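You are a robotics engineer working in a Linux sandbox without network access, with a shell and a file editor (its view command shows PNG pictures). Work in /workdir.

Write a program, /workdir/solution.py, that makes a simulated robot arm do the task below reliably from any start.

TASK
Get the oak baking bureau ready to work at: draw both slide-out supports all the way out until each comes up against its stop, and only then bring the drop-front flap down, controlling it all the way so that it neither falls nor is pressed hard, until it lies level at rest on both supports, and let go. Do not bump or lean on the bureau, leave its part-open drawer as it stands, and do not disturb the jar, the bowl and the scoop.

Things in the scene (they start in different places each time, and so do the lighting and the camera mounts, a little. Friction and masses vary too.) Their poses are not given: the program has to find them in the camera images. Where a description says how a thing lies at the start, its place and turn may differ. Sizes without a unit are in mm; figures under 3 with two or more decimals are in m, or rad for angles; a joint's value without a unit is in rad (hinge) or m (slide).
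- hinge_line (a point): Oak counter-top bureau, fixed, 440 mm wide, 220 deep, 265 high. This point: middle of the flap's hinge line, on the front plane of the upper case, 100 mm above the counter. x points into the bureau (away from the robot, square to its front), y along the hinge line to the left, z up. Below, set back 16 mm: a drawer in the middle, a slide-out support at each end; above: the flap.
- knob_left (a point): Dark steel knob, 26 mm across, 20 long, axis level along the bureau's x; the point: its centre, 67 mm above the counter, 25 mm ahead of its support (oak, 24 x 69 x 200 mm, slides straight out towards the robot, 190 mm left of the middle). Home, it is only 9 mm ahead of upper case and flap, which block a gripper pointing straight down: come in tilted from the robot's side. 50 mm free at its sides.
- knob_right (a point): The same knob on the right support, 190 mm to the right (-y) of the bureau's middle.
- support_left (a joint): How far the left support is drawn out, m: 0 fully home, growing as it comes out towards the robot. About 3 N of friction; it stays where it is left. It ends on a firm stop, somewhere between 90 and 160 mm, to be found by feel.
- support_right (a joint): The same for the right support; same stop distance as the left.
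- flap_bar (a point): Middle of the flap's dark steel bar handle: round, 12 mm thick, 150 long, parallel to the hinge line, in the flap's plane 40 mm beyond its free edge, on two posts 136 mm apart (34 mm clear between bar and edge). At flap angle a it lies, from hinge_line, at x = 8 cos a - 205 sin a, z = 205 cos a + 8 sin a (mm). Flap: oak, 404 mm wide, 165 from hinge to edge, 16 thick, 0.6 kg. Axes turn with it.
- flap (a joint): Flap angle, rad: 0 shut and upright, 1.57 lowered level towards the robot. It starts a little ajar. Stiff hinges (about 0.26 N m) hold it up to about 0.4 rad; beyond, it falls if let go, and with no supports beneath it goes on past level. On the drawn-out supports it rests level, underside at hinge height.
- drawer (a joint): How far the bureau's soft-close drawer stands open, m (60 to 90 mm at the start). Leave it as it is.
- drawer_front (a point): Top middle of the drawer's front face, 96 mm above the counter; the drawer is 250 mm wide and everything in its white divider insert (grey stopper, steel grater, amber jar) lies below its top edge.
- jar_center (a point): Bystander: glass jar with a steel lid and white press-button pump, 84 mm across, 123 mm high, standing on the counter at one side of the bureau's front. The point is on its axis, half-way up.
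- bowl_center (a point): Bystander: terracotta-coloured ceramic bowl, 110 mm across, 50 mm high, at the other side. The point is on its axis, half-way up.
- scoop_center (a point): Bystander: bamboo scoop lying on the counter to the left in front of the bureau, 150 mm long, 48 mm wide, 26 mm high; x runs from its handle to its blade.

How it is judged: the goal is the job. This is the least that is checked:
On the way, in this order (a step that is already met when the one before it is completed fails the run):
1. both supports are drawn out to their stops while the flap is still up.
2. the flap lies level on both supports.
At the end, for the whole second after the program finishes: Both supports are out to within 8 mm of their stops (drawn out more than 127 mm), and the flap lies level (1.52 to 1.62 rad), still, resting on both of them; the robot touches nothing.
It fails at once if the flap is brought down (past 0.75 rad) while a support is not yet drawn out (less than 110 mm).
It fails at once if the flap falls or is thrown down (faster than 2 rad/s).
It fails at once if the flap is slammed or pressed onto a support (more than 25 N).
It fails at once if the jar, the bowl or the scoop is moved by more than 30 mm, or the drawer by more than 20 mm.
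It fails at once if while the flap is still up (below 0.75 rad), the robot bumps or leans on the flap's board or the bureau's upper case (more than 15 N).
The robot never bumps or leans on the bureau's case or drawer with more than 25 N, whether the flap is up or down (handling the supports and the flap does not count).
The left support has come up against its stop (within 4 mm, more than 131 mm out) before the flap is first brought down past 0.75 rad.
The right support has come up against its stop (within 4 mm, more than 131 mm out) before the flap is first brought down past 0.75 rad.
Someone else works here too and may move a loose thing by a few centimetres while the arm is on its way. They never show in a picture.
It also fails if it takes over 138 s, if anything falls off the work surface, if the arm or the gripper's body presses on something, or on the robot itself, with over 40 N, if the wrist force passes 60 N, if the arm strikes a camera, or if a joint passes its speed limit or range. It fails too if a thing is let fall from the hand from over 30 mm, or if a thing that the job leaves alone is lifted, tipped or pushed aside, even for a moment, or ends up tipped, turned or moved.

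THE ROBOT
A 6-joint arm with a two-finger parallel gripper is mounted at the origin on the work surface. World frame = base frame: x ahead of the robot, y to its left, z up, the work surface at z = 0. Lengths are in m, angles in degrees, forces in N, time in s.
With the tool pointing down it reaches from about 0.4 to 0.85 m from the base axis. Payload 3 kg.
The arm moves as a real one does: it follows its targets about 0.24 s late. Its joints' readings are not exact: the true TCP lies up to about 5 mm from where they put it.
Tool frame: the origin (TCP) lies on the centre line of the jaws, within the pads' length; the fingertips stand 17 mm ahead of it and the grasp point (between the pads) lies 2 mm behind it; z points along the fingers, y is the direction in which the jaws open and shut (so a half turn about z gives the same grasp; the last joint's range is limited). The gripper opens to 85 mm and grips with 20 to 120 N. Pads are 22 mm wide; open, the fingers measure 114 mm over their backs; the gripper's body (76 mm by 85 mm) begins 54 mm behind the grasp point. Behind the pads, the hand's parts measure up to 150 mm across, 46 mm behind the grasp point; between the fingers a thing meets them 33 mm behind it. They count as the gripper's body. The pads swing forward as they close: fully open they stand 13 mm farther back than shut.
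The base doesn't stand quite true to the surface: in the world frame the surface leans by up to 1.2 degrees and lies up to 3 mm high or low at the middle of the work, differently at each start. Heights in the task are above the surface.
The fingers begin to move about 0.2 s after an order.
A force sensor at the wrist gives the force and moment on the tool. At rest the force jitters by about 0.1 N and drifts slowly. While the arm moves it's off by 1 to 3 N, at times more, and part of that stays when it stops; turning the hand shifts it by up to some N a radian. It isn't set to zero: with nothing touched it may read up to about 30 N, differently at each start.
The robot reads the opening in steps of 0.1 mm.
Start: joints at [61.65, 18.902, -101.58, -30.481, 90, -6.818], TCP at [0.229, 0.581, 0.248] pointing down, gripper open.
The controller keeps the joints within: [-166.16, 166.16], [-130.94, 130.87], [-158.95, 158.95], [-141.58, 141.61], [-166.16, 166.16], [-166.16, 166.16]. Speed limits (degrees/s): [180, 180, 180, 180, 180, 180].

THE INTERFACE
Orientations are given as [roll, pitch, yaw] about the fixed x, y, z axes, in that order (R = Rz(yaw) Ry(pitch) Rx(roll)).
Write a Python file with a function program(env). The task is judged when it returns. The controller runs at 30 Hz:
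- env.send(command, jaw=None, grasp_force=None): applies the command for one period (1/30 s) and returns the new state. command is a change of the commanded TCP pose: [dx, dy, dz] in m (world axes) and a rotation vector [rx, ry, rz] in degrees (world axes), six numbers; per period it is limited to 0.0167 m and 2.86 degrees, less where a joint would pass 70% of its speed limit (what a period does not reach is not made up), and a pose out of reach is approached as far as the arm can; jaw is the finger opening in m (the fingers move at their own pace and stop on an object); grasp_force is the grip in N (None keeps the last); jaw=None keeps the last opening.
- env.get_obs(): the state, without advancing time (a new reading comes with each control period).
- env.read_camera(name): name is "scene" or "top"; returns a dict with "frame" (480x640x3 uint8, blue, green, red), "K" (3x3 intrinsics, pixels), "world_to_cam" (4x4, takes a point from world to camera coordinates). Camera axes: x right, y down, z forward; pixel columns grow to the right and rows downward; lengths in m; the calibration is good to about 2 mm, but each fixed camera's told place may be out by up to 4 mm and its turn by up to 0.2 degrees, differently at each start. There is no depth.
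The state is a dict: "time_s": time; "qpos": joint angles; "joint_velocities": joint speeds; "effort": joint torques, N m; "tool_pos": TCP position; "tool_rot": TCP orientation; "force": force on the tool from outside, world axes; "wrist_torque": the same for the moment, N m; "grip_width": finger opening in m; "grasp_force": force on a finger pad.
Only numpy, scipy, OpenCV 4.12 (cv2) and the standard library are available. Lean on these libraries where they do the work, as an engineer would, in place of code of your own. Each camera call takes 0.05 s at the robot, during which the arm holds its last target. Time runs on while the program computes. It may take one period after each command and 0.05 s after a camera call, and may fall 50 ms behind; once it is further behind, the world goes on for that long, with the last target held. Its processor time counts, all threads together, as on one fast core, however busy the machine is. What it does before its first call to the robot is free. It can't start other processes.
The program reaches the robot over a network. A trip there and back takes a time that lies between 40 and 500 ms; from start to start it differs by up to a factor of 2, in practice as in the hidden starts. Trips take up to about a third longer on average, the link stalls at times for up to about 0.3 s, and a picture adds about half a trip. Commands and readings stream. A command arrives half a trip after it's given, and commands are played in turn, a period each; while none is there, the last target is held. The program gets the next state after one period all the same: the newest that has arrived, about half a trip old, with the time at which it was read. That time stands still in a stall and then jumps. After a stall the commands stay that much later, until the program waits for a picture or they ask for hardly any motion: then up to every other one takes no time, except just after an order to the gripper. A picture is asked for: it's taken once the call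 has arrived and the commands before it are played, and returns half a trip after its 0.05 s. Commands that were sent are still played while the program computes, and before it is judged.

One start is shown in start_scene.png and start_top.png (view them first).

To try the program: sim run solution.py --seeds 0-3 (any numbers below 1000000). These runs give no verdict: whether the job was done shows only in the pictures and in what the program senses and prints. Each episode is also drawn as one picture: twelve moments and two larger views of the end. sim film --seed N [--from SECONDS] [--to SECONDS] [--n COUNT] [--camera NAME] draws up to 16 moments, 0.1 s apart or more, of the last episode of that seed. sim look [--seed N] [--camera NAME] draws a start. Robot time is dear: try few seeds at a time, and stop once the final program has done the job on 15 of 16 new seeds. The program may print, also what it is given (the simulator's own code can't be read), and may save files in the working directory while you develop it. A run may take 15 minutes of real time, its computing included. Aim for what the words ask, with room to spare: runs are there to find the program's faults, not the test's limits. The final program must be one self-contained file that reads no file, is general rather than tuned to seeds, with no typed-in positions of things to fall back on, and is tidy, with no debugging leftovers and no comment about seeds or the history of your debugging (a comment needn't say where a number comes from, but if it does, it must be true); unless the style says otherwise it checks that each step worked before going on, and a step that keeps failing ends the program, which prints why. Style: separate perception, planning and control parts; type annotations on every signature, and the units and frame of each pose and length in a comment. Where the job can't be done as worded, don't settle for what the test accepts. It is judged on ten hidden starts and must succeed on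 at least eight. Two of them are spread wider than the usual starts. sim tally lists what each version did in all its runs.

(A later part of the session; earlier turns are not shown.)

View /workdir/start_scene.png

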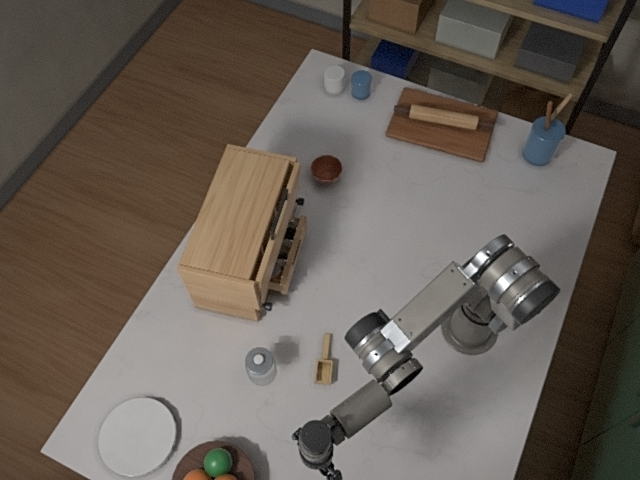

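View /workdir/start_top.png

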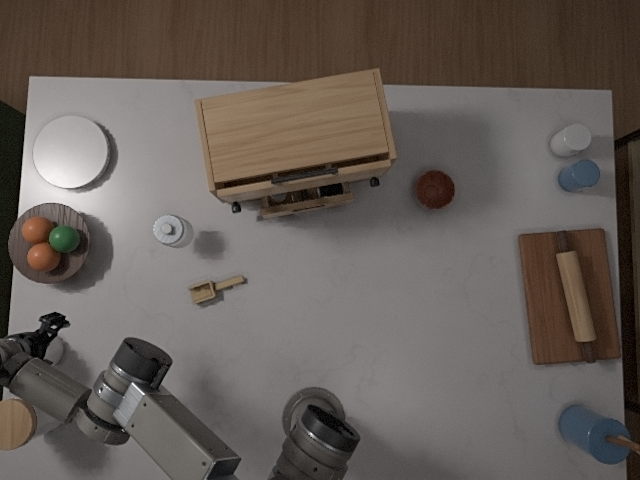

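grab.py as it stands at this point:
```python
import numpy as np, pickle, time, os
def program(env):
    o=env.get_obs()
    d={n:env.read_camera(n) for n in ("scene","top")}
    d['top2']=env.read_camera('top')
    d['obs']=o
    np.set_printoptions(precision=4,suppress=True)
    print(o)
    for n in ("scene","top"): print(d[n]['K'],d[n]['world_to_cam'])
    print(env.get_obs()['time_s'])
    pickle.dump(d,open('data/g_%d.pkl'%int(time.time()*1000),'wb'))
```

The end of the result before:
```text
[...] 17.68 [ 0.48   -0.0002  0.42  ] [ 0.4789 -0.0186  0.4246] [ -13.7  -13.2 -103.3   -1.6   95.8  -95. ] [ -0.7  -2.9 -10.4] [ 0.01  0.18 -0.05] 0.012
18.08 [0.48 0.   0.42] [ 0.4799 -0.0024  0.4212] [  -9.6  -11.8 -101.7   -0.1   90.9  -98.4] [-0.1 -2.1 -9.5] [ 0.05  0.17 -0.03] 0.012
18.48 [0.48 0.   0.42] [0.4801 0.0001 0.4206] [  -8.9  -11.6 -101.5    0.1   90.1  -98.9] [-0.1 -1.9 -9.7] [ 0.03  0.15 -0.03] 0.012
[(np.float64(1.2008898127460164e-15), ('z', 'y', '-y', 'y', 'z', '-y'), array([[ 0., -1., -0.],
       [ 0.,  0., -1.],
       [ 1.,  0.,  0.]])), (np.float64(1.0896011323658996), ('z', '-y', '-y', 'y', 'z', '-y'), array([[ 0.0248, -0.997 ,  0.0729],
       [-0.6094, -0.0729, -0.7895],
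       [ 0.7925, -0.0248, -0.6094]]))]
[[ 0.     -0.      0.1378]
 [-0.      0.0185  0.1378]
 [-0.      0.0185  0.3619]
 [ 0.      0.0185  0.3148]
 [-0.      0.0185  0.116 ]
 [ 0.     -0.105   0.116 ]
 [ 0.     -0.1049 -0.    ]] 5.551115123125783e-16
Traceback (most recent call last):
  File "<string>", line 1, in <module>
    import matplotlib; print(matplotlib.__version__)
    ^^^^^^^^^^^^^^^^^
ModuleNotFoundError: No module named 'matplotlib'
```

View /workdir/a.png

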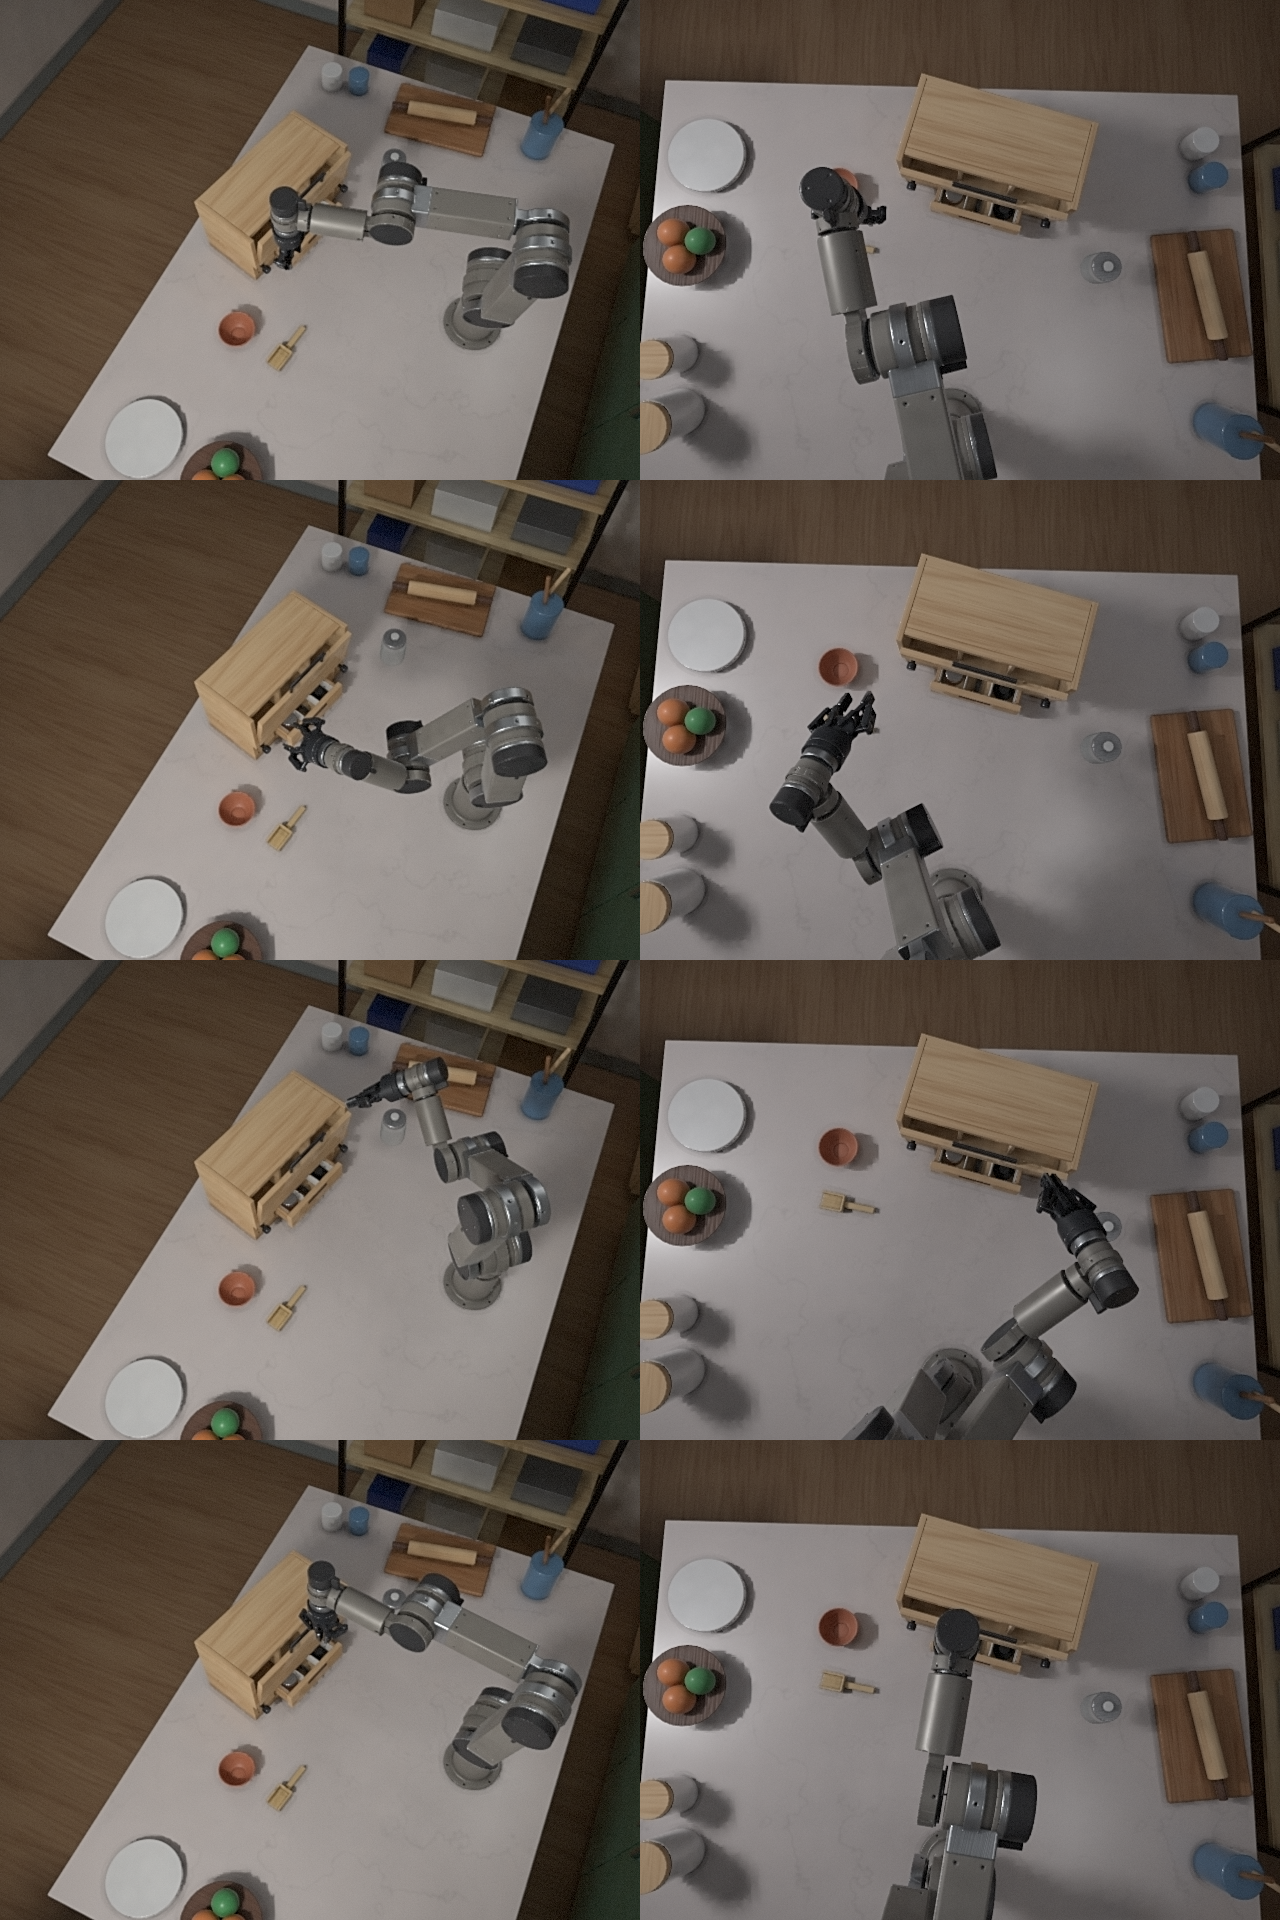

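```bash
cd /workdir; cat > grab.py <<'E'
import pickle, time
def program(env):
    d={n:env.read_camera(n) for n in ("scene","top")}
    pickle.dump(d,open('data/g_%d.pkl'%int(time.time()*1000),'wb'))
E
sim run grab.py --seeds 3-11 | grep -c ran; ls data
cat > tri.py <<'E'
import pickle,glob,cv2,numpy as np
fs=sorted(glob.glob('data/g_*'))
d=pickle.load(open(fs[2],'rb'))
a=cv2.resize(d['top']['frame'][60:250,245:470],None,fx=5,fy=5,interpolation=cv2.INTER_CUBIC)
b=cv2.resize(d['scene']['frame'][100:290,185:360],None,fx=5,fy=5,interpolation=cv2.INTER_CUBIC)
cv2.imwrite('z.png',np.hstack([a,b]))
for n in d: 
    T=np.linalg.inv(d[n]['world_to_cam']);print(n,T[:3,3])
E
python3 tri.py
```

View /workdir/z.png

```text
9
g_1799215308537.pkl
g_1799215308886.pkl
g_1799215505010.pkl
g_1799215736618.pkl
g_1799215736781.pkl
g_1799215736938.pkl
g_1799215737119.pkl
g_1799215743823.pkl
g_1799215744556.pkl
g_1799215744818.pkl
g_1799215745106.pkl
g_1799215748825.pkl
kin.pkl
scene [0.08564587 0.77564807 1.81764699]
top [0.33097238 0.01442938 1.35151106]
```

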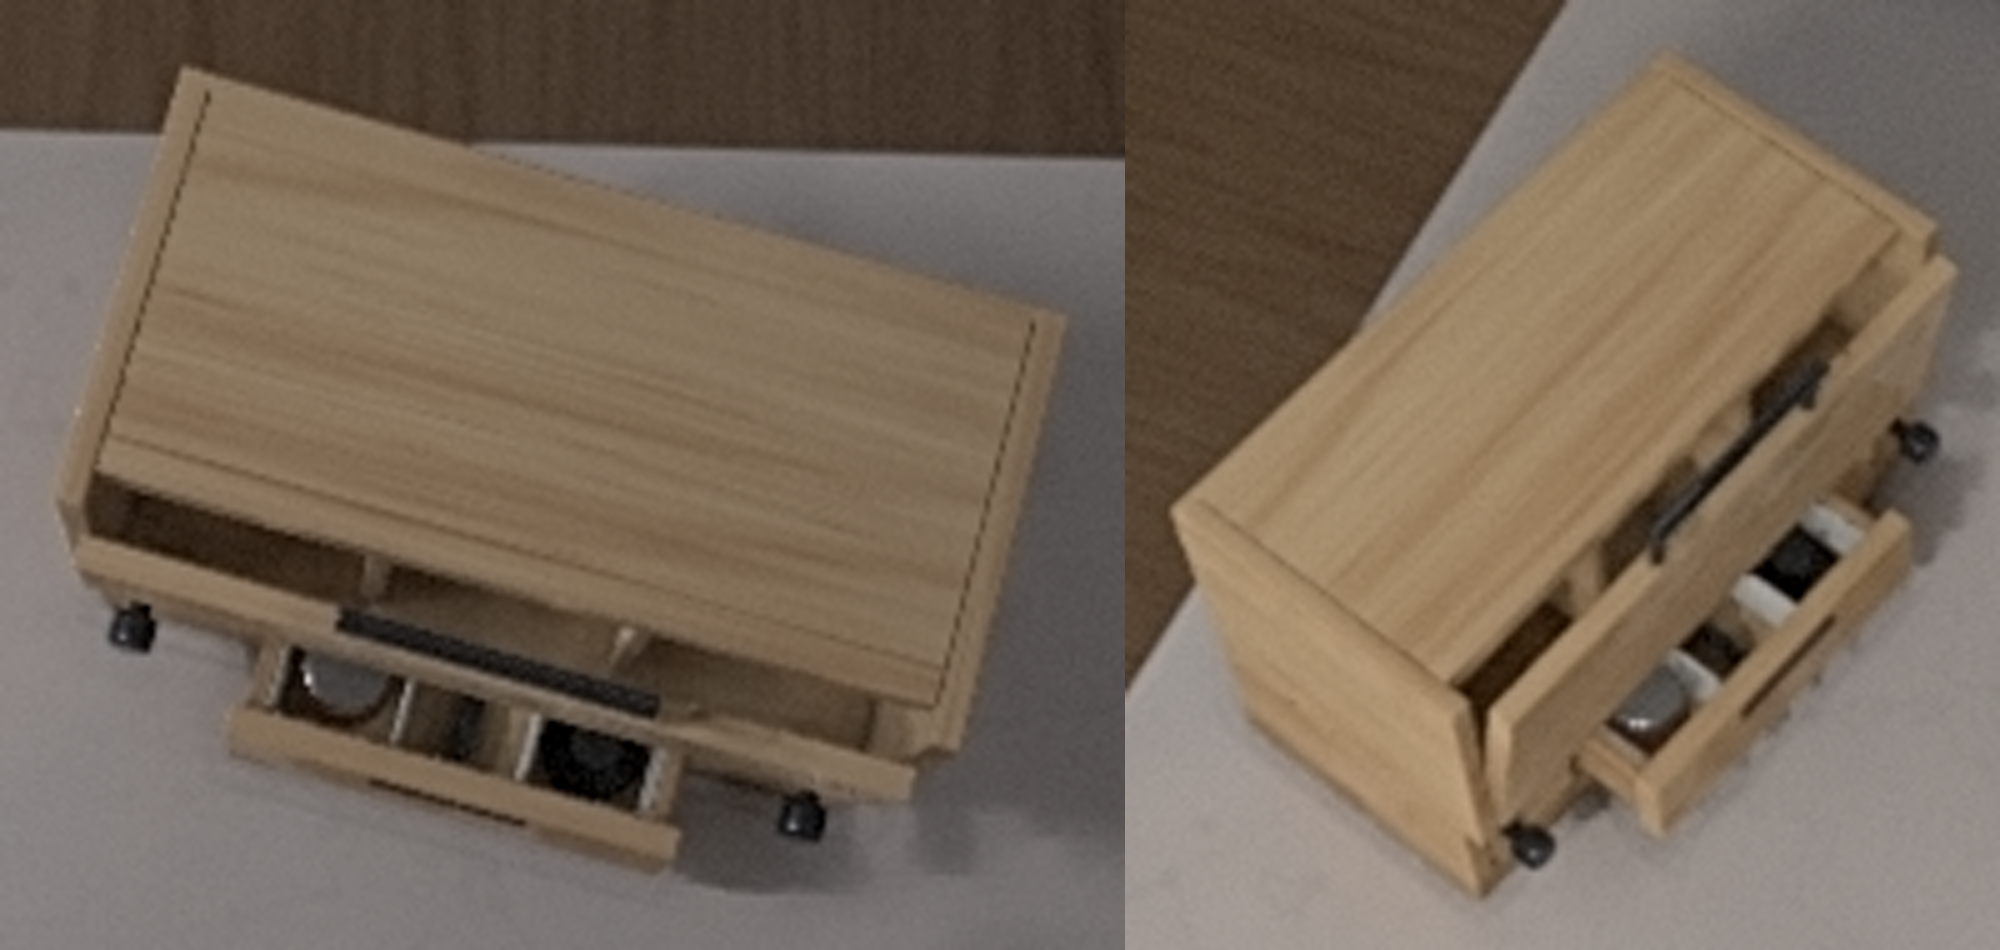

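```bash
cd /workdir; cat > part_head.py <<'E'
"""Draw out both supports of the baking bureau, then lower its flap onto them.

Lengths are in m, angles in rad, forces in N and times in s unless a name says otherwise.
World frame: the robot's base frame. Bureau frame: origin in the middle of the hinge line,
x into the bureau, y to the left, z up. Tool frame: z along the fingers, y across the jaws.
"""
from __future__ import annotations

from collections import deque
from dataclasses import dataclass
from typing import Any, Callable

import cv2
import numpy as np
from scipy.ndimage import gaussian_filter1d, map_coordinates
from scipy.optimize import least_squares
from scipy.spatial.transform import Rotation

Array = np.ndarray
X, Y, Z = np.eye(3)
LEFT, RIGHT = 1, -1  # sign of a support's y in the bureau frame
SIDE_NAME = {LEFT: "left", RIGHT: "right"}


class StepFailed(Exception):
    """A step did not work; the message says why."""


@dataclass(frozen=True)
class Pose:
    """A frame's place (m) and turn in the world frame."""

    pos: Array
    rot: Rotation

    def to_world(self, points: Array) -> Array:
        """Points given in this frame (m) -> world frame (m)."""
        return self.rot.apply(points) + self.pos

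    def to_local(self, points: Array) -> Array:
        """Points given in the world frame (m) -> this frame (m)."""
        return self.rot.inv().apply(points - self.pos)

    def shifted(self, offset: Array) -> Pose:
        """The same pose moved by an offset (m, world frame)."""
        return Pose(self.pos + offset, self.rot)


# ---------------------------------------------------------------------------------------------
# The bureau (m, bureau frame)
# ---------------------------------------------------------------------------------------------

HINGE_HEIGHT = 0.100  # above the counter
CASE_HALF_WIDTH, CASE_DEPTH, CASE_TOP = 0.220, 0.220, 0.165
KNOB_X, KNOB_Y, KNOB_Z = -0.009, 0.190, -0.033  # centre of a knob whose support is home
KNOB_RADIUS, KNOB_LENGTH = 0.013, 0.020
STOP_RANGE = (0.090, 0.160)  # a support's stop lies between these travels
FLAP_HALF_WIDTH, FLAP_LENGTH, FLAP_THICKNESS = 0.202, 0.165, 0.016
BAR_REACH, BAR_HALF_LENGTH, BAR_RADIUS = 0.205, 0.075, 0.006
LEVEL = np.pi / 2  # flap angle when it rests on the supports


def knob_point(side: int, travel: float = 0.0) -> Array:
    """Centre of a knob (m, bureau frame) whose support is drawn out by `travel` (m)."""
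    return np.array([KNOB_X - travel, side * KNOB_Y, KNOB_Z])


def flap_point(angle: float, reach: float, y: float = 0.0) -> Array:
    """Point (m, bureau frame) in the flap's mid-plane, `reach` (m) out from the hinge."""
    half = FLAP_THICKNESS / 2
    cos, sin = np.cos(angle), np.sin(angle)
    return np.array([half * cos - reach * sin, y, reach * cos + half * sin])


E
cat > part_perc.py <<'E'
# ---------------------------------------------------------------------------------------------
# Perception
# ---------------------------------------------------------------------------------------------

# Straight edges of the case that each camera sees: pairs of end points (m, bureau frame).
TOP_OUTLINE = [
    ((CASE_DEPTH, -CASE_HALF_WIDTH, CASE_TOP), (CASE_DEPTH, CASE_HALF_WIDTH, CASE_TOP)),
    ((0.0, -CASE_HALF_WIDTH, CASE_TOP), (CASE_DEPTH, -CASE_HALF_WIDTH, CASE_TOP)),
]
CASE_EDGES = {
    "top": TOP_OUTLINE + [
        ((0.0, CASE_HALF_WIDTH, CASE_TOP), (CASE_DEPTH, CASE_HALF_WIDTH, CASE_TOP))],
    "scene": TOP_OUTLINE + [
        ((CASE_DEPTH, CASE_HALF_WIDTH, -HINGE_HEIGHT), (CASE_DEPTH, CASE_HALF_WIDTH, CASE_TOP)),
        ((0.02, CASE_HALF_WIDTH, -HINGE_HEIGHT), (CASE_DEPTH, CASE_HALF_WIDTH, -HINGE_HEIGHT))],
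}
# Standard deviations that weigh the fit.
EDGE_SD_PX, KNOB_SD_PX = 0.7, 0.4
CAMERA_SD_PX = 1.3  # shift of a whole picture caused by the error in its camera's told pose
COUNTER_HEIGHT_SD, COUNTER_LEAN_SD = 0.003, np.radians(0.6)


class View:
    """One camera picture with its calibration."""

    def __init__(self, name: str, reading: dict[str, Array]) -> None:
        self.name = name
        self.image = reading["frame"].astype(np.float32)
        self.matrix = np.asarray(reading["K"]) @ np.asarray(reading["world_to_cam"])[:3]
        blue, green, red = cv2.split(self.image)
        self.red = red
        self.oakness = red + green - 2 * blue  # high on oak, about zero on anything grey
        self.shift = np.zeros(2)  # px, the fitted correction to the told calibration

    def project(self, points: Array) -> Array:
        """World points (m) -> pixels (column, row)."""
        scaled = points @ self.matrix[:, :3].T + self.matrix[:, 3]
        return scaled[..., :2] / scaled[..., 2:] + self.shift

    def rectified_oakness(self, corner: Array, cell: float, size: tuple[int, int]) -> Array:
        """Oakness on a level grid of `cell` (m) whose first cell is at `corner` (m, world)."""
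        grid_to_world = np.column_stack([np.r_[cell * X, 0], np.r_[cell * Y, 0], np.r_[corner, 1]])
        return cv2.warpPerspective(self.oakness, self.matrix @ grid_to_world, size,
                                   flags=cv2.INTER_LINEAR | cv2.WARP_INVERSE_MAP)


def sample(channel: Array, pixels: Array) -> Array:
    """Values of a one-channel picture at fractional pixels (column, row)."""
    return map_coordinates(channel, [pixels[..., 1], pixels[..., 0]], order=1, mode="nearest")


def locate_top(views: list[View]) -> Pose:
    """Rough bureau frame (world), from the oak rectangle that all views show at its top's height."""
    cell, size = 0.005, (200, 260)  # the grid covers all that the arm reaches ahead of it
    corner = np.array([0.2, -0.65, HINGE_HEIGHT + CASE_TOP])
    oak = np.minimum.reduce([view.rectified_oakness(corner, cell, size) for view in views])
    half = 56  # cells from the template's middle to its border
    offsets = (np.moveaxis(np.indices((2 * half + 1,) * 2)[::-1], 0, -1) - half) * cell
    best_score, best = 0.0, None
    for yaw in np.radians(np.arange(-40.0, 40.1, 2.0)):
        rot = Rotation.from_rotvec(yaw * Z)
        along, across = np.moveaxis(offsets @ rot.as_matrix()[:2, :2], -1, 0)
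        outside = np.maximum(abs(along) - CASE_DEPTH / 2, abs(across) - CASE_HALF_WIDTH)
        inner = (outside <= 0) & (outside > -0.04) & (along > -CASE_DEPTH / 3)
        outer = (outside > 0) & (outside < 0.03) & (along > -CASE_DEPTH / 3)
        template = (inner / inner.sum() - outer / outer.sum()).astype(np.float32)
        _, score, _, spot = cv2.minMaxLoc(cv2.matchTemplate(oak, template, cv2.TM_CCORR))
        if score > best_score:
            middle = corner + cell * np.array([spot[0] + half, spot[1] + half, 0])
            best_score = score
            best = Pose(middle - rot.apply([CASE_DEPTH / 2, 0, CASE_TOP]), rot)
    if best is None or best_score < 15:
        raise StepFailed("the bureau's oak top is not in the pictures")
    return best


def find_edges(view: View, bureau: Pose, reach_px: float) -> tuple[Array, Array, Array]:
    """Points on the case's edges (m, bureau frame), where they are seen (px), and the normals."""
    steps = np.arange(-reach_px, reach_px + 0.01, 0.25)
    points, pixels, normals = [], [], []
    for start, end in CASE_EDGES[view.name]:
        for piece in np.linspace(start, end, 52)[2:-2].reshape(6, 8, 3):
            line = view.project(bureau.to_world(piece))
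            along = (line[-1] - line[0]) / np.linalg.norm(line[-1] - line[0])
            normal = np.array([-along[1], along[0]])
            band = line[:, None] + steps[:, None] * normal
            colours = np.array([sample(view.image[..., c], band).mean(0) for c in range(3)])
            contrast = np.linalg.norm(gaussian_filter1d(colours, 2.0, order=1, mode="nearest"), axis=0)
            points.append(piece.mean(0))
            pixels.append(view.project(bureau.to_world(points[-1])) + steps[contrast.argmax()] * normal)
            normals.append(normal)
    return np.array(points), np.array(pixels), np.array(normals)


def find_knob(view: View, bureau: Pose, centre: Array, reach_px: int) -> tuple[Array, float]:
    """Pixel of the knob expected at `centre` (m, bureau frame), and its match (1 is perfect)."""
    zoom, half = 4, 9  # the template reaches `half` px each way and is magnified `zoom` times
    turns = np.linspace(0, 2 * np.pi, 24, endpoint=False)
    rim = KNOB_RADIUS * np.column_stack([0 * turns, np.cos(turns), np.sin(turns)])
    body = centre + np.vstack([rim - KNOB_LENGTH / 2 * X, rim + KNOB_LENGTH / 2 * X])
    expected = view.project(bureau.to_world(centre))
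    outline = (view.project(bureau.to_world(body)) - expected + half) * zoom
    template = np.ones((2 * half * zoom + 1,) * 2, np.float32)
    cv2.fillConvexPoly(template, cv2.convexHull(np.round(outline).astype(np.int32)), 0.0)
    steps = np.arange(-(half + reach_px) * zoom, (half + reach_px) * zoom + 1) / zoom
    patch = sample(view.red, expected + np.stack(np.meshgrid(steps, steps), -1))
    patch = np.minimum(patch, np.percentile(patch, 35))  # flattens the background's own pattern
    match = cv2.matchTemplate(patch, cv2.GaussianBlur(template, (0, 0), 2), cv2.TM_CCOEFF_NORMED)
    _, score, _, spot = cv2.minMaxLoc(match)
    return expected + np.array(spot) / zoom - reach_px, score


def refine_bureau(views: list[View], guess: Pose, reach_px: int) -> Pose:
    """Fit the bureau frame (world) and each view's shift to the edges and knobs near `guess`."""
    knobs = np.array([knob_point(LEFT), knob_point(RIGHT)])
    edges = [find_edges(view, guess, reach_px) for view in views]
    found = [[find_knob(view, guess, knob, reach_px) for knob in knobs] for view in views]
    knob_pixels = np.array([[pixel for pixel, _ in row] for row in found])
    knob_seen = np.array([[score > 0.5 for _, score in row] for row in found])

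    def unpack(values: Array) -> Pose:
        """Place (m, world), roll, pitch, yaw, then the views' shifts (px) -> bureau frame."""
        for view, shift in zip(views, values[6:].reshape(-1, 2)):
            view.shift = shift
        return Pose(values[:3], Rotation.from_euler("xyz", values[3:6]))

    def misfit(values: Array) -> Array:
        """What the pictures disagree by, in standard deviations."""
        bureau, parts = unpack(values), []
        for view, (points, pixels, normals), spots, seen in zip(views, edges, knob_pixels, knob_seen):
            parts.append(((view.project(bureau.to_world(points)) - pixels) * normals).sum(1) / EDGE_SD_PX)
            parts.append((view.project(bureau.to_world(knobs)) - spots)[seen].ravel() / KNOB_SD_PX)
        return np.concatenate(parts)

    def residuals(values: Array) -> Array:
        """The misfit, followed by the departure from the told calibration and a level counter."""
        return np.r_[misfit(values), (values[2] - HINGE_HEIGHT) / COUNTER_HEIGHT_SD,
                     values[3:5] / COUNTER_LEAN_SD, values[6:] / CAMERA_SD_PX]

    start = np.r_[guess.pos, guess.rot.as_euler("xyz"), np.ravel([view.shift for view in views])]
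    values = least_squares(residuals, start, loss="cauchy", f_scale=2.0, x_scale="jac").x
    if not knob_seen.any(axis=0).all():
        raise StepFailed("a knob is not where the bureau's outline puts it")
    if np.mean(abs(misfit(values)) < 3) < 0.6:
        raise StepFailed("the bureau's outline does not fit the pictures")
    return unpack(values)


def locate_bureau(views: list[View]) -> Pose:
    """The bureau frame (world), with both supports home."""
    bureau = locate_top(views)
    for reach_px in (8, 4, 3):
        bureau = refine_bureau(views, bureau, reach_px)
    return bureau


def measure_flap(views: list[View], bureau: Pose, angles: Array) -> float:
    """The one of `angles` at which the views show a grey bar beyond an oak edge most clearly."""
    spread = np.linspace(-0.9, 0.9, 25)
    contrast = np.zeros(len(angles))
    for view in views:
        def oakness(reach: float, half_length: float, turn: float = 0.0) -> Array:
            """Mean oakness along a line of the flap, `reach` (m) from the hinge, at each angle."""
            middles = np.array([flap_point(angle + turn, reach) for angle in angles])
            lines = middles[:, None] + half_length * spread[:, None] * Y
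            world = bureau.to_world(lines.reshape(-1, 3)).reshape(lines.shape)
            return sample(view.oakness, view.project(world)).mean(1)

        contrast += oakness(FLAP_LENGTH - 0.003, FLAP_HALF_WIDTH) - oakness(BAR_REACH, BAR_HALF_LENGTH)
    if contrast.max() < 20 * len(views):
        raise StepFailed("the flap's bar is not in the pictures")
    return float(angles[contrast.argmax()])


E
cat > testperc.py <<'E'
import pickle,glob,time,sys
exec(open('part_head.py').read().replace('from __future__ import annotations','').replace('-> Pose:','-> "Pose":')+open('part_perc.py').read())
np.set_printoptions(precision=4,suppress=True,linewidth=200)
tiles=[]
for f in sorted(glob.glob('data/g_*'))[int(sys.argv[1]):int(sys.argv[2])]:
    d=pickle.load(open(f,'rb')); t=time.process_time()
    V=[View(n,d[n]) for n in ('top','scene')]
    b0=locate_top(V); b=locate_bureau(V); a=measure_flap(V,b,np.arange(0,.6,.005))
    t=time.process_time()-t
    ks=[find_knob(v,b,knob_point(s),3) for v in V for s in (1,-1)]
    ke=[np.linalg.norm(k[0]-v.project(b.to_world(knob_point(s)))) for k,(v,s) in zip(ks,[(v,s) for v in V for s in (1,-1)])]
    print(b.pos,b.rot.as_euler('xyz',degrees=True).round(1),'a=%.3f'%a,((b.pos-b0.pos)*1e3).round(0),np.r_[V[0].shift,V[1].shift].round(1),np.round([k[1] for k in ks],2),np.round(ke,1),'%.2fs'%t)
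    row=[]
    for v in V:
        c=v.project(b.to_world(np.array([.06,0,.06]))); o=np.round(c-[115,85]).astype(int); z=3
        im=cv2.resize(d[v.name]['frame'][max(o[1],0):o[1]+170,o[0]:o[0]+230],(230*z,170*z),interpolation=cv2.INTER_CUBIC)
        P=lambda p:tuple(np.round((p-o+.5)*z-.5).astype(int))
        W=lambda p:P(v.project(b.to_world(np.array(p))))
        for s,e in CASE_EDGES[v.name]: cv2.line(im,W(s),W(e),(0,255,0),1)
        for p in find_edges(v,b,3)[1]: cv2.circle(im,P(p),2,(0,0,255),-1)
        for s in (1,-1): cv2.circle(im,W(knob_point(s)),2,(0,255,0),-1)
        cv2.line(im,W(flap_point(a,.205,-.075)),W(flap_point(a,.205,.075)),(0,255,255),1)
        cv2.line(im,W(flap_point(a,.165,-.202)),W(flap_point(a,.165,.202)),(255,0,0),1)
        row.append(im)
    tiles.append(np.hstack(row))
for i in range(0,len(tiles),4): cv2.imwrite('p%d.png'%(i//4),np.vstack(tiles[i:i+4]))
E
python3 testperc.py 0 12
```

View /workdir/p1.png

```text
[0.6104 0.1172 0.0952] [ 0.2  0.6 13.5] a=0.130 [ 2. -1. -5.] [-1.   0.6 -0.2 -0.4] [0.93 0.91 0.89 0.85] [0.4 0.2 0.7 0.6] 0.40s
[0.6512 0.0279 0.0977] [ 1.  -0.2  2.5] a=0.160 [ 6.  2. -2.] [-0.1 -2.   2.2  0.4] [0.9  0.78 0.86 0.8 ] [0.  0.2 0.2 0.4] 0.32s
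[ 0.5982 -0.0679  0.0929] [  0.8  -0.1 -15. ] a=0.185 [ 4. -3. -7.] [ 0.3 -0.9  0.5  1.8] [0.93 0.87 0.88 0.83] [0.2 0.6 0.5 0.4] 0.33s
[0.6148 0.0282 0.0678] [ 1.3  4.5 -4.2] a=0.235 [ 14.  -8. -32.] [-1.3  0.6 -0.4 -0.5] [0.85 0.95 0.75 0.85] [2.3 0.4 0.8 1.9] 0.34s
[ 0.6458 -0.0348  0.0976] [ 0.3 -1.4  4.5] a=0.180 [ 6.  3. -2.] [ 0.8 -0.3 -0.8 -0.3] [0.82 0.91 0.83 0.9 ] [0.4 0.2 0.4 0.5] 0.33s
[ 0.663  -0.064   0.0978] [ 0.2  0.7 -1.8] a=0.110 [ 3.  2. -2.] [ 1.1  1.4 -1.2 -0.5] [0.92 0.88 0.87 0.78] [0.  0.  0.5 0.8] 0.29s
[0.6696 0.0017 0.0953] [-0.   0.8 -2. ] a=0.215 [ 4.  3. -5.] [ 1.3  0.3 -0.4 -0.1] [0.84 0.85 0.85 0.79] [0.6 0.5 0.6 0.5] 0.31s
[0.6107 0.045  0.0981] [0.3 1.4 2.6] a=0.180 [ 0.  3. -2.] [ 0.1  0.6  0.2 -1.2] [0.88 0.86 0.89 0.83] [0.5 0.4 0.2 0.2] 0.35s
[0.6589 0.0401 0.0977] [ 1.  -0.1  0.1] a=0.205 [ 4.  0. -2.] [-0.1 -0.4  0.8  0.2] [0.83 0.86 0.81 0.84] [0.2 0.4 0.4 0.2] 0.30s
[ 0.6352 -0.0771  0.0949] [ 0.1  0.7 -4.3] a=0.180 [-0.  0. -5.] [ 0.9 -0.8  0.6  0.9] [0.75 0.9  0.55 0.88] [0.2 0.  0.7 0.5] 0.27s
Traceback (most recent call last):
  File "/workdir/testperc.py", line 8, in <module>
    b0=locate_top(V); b=locate_bureau(V); a=measure_flap(V,b,np.arange(0,.6,.005))
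                        ~~~~~~~~~~~~~^^^
  File "<string>", line 227, in locate_bureau
  File "<string>", line 217, in refine_bureau
StepFailed: a knob is not where the bureau's outline puts it
```

```text
The path /workdir/p1.png does not exist. Please provide a valid path.
```

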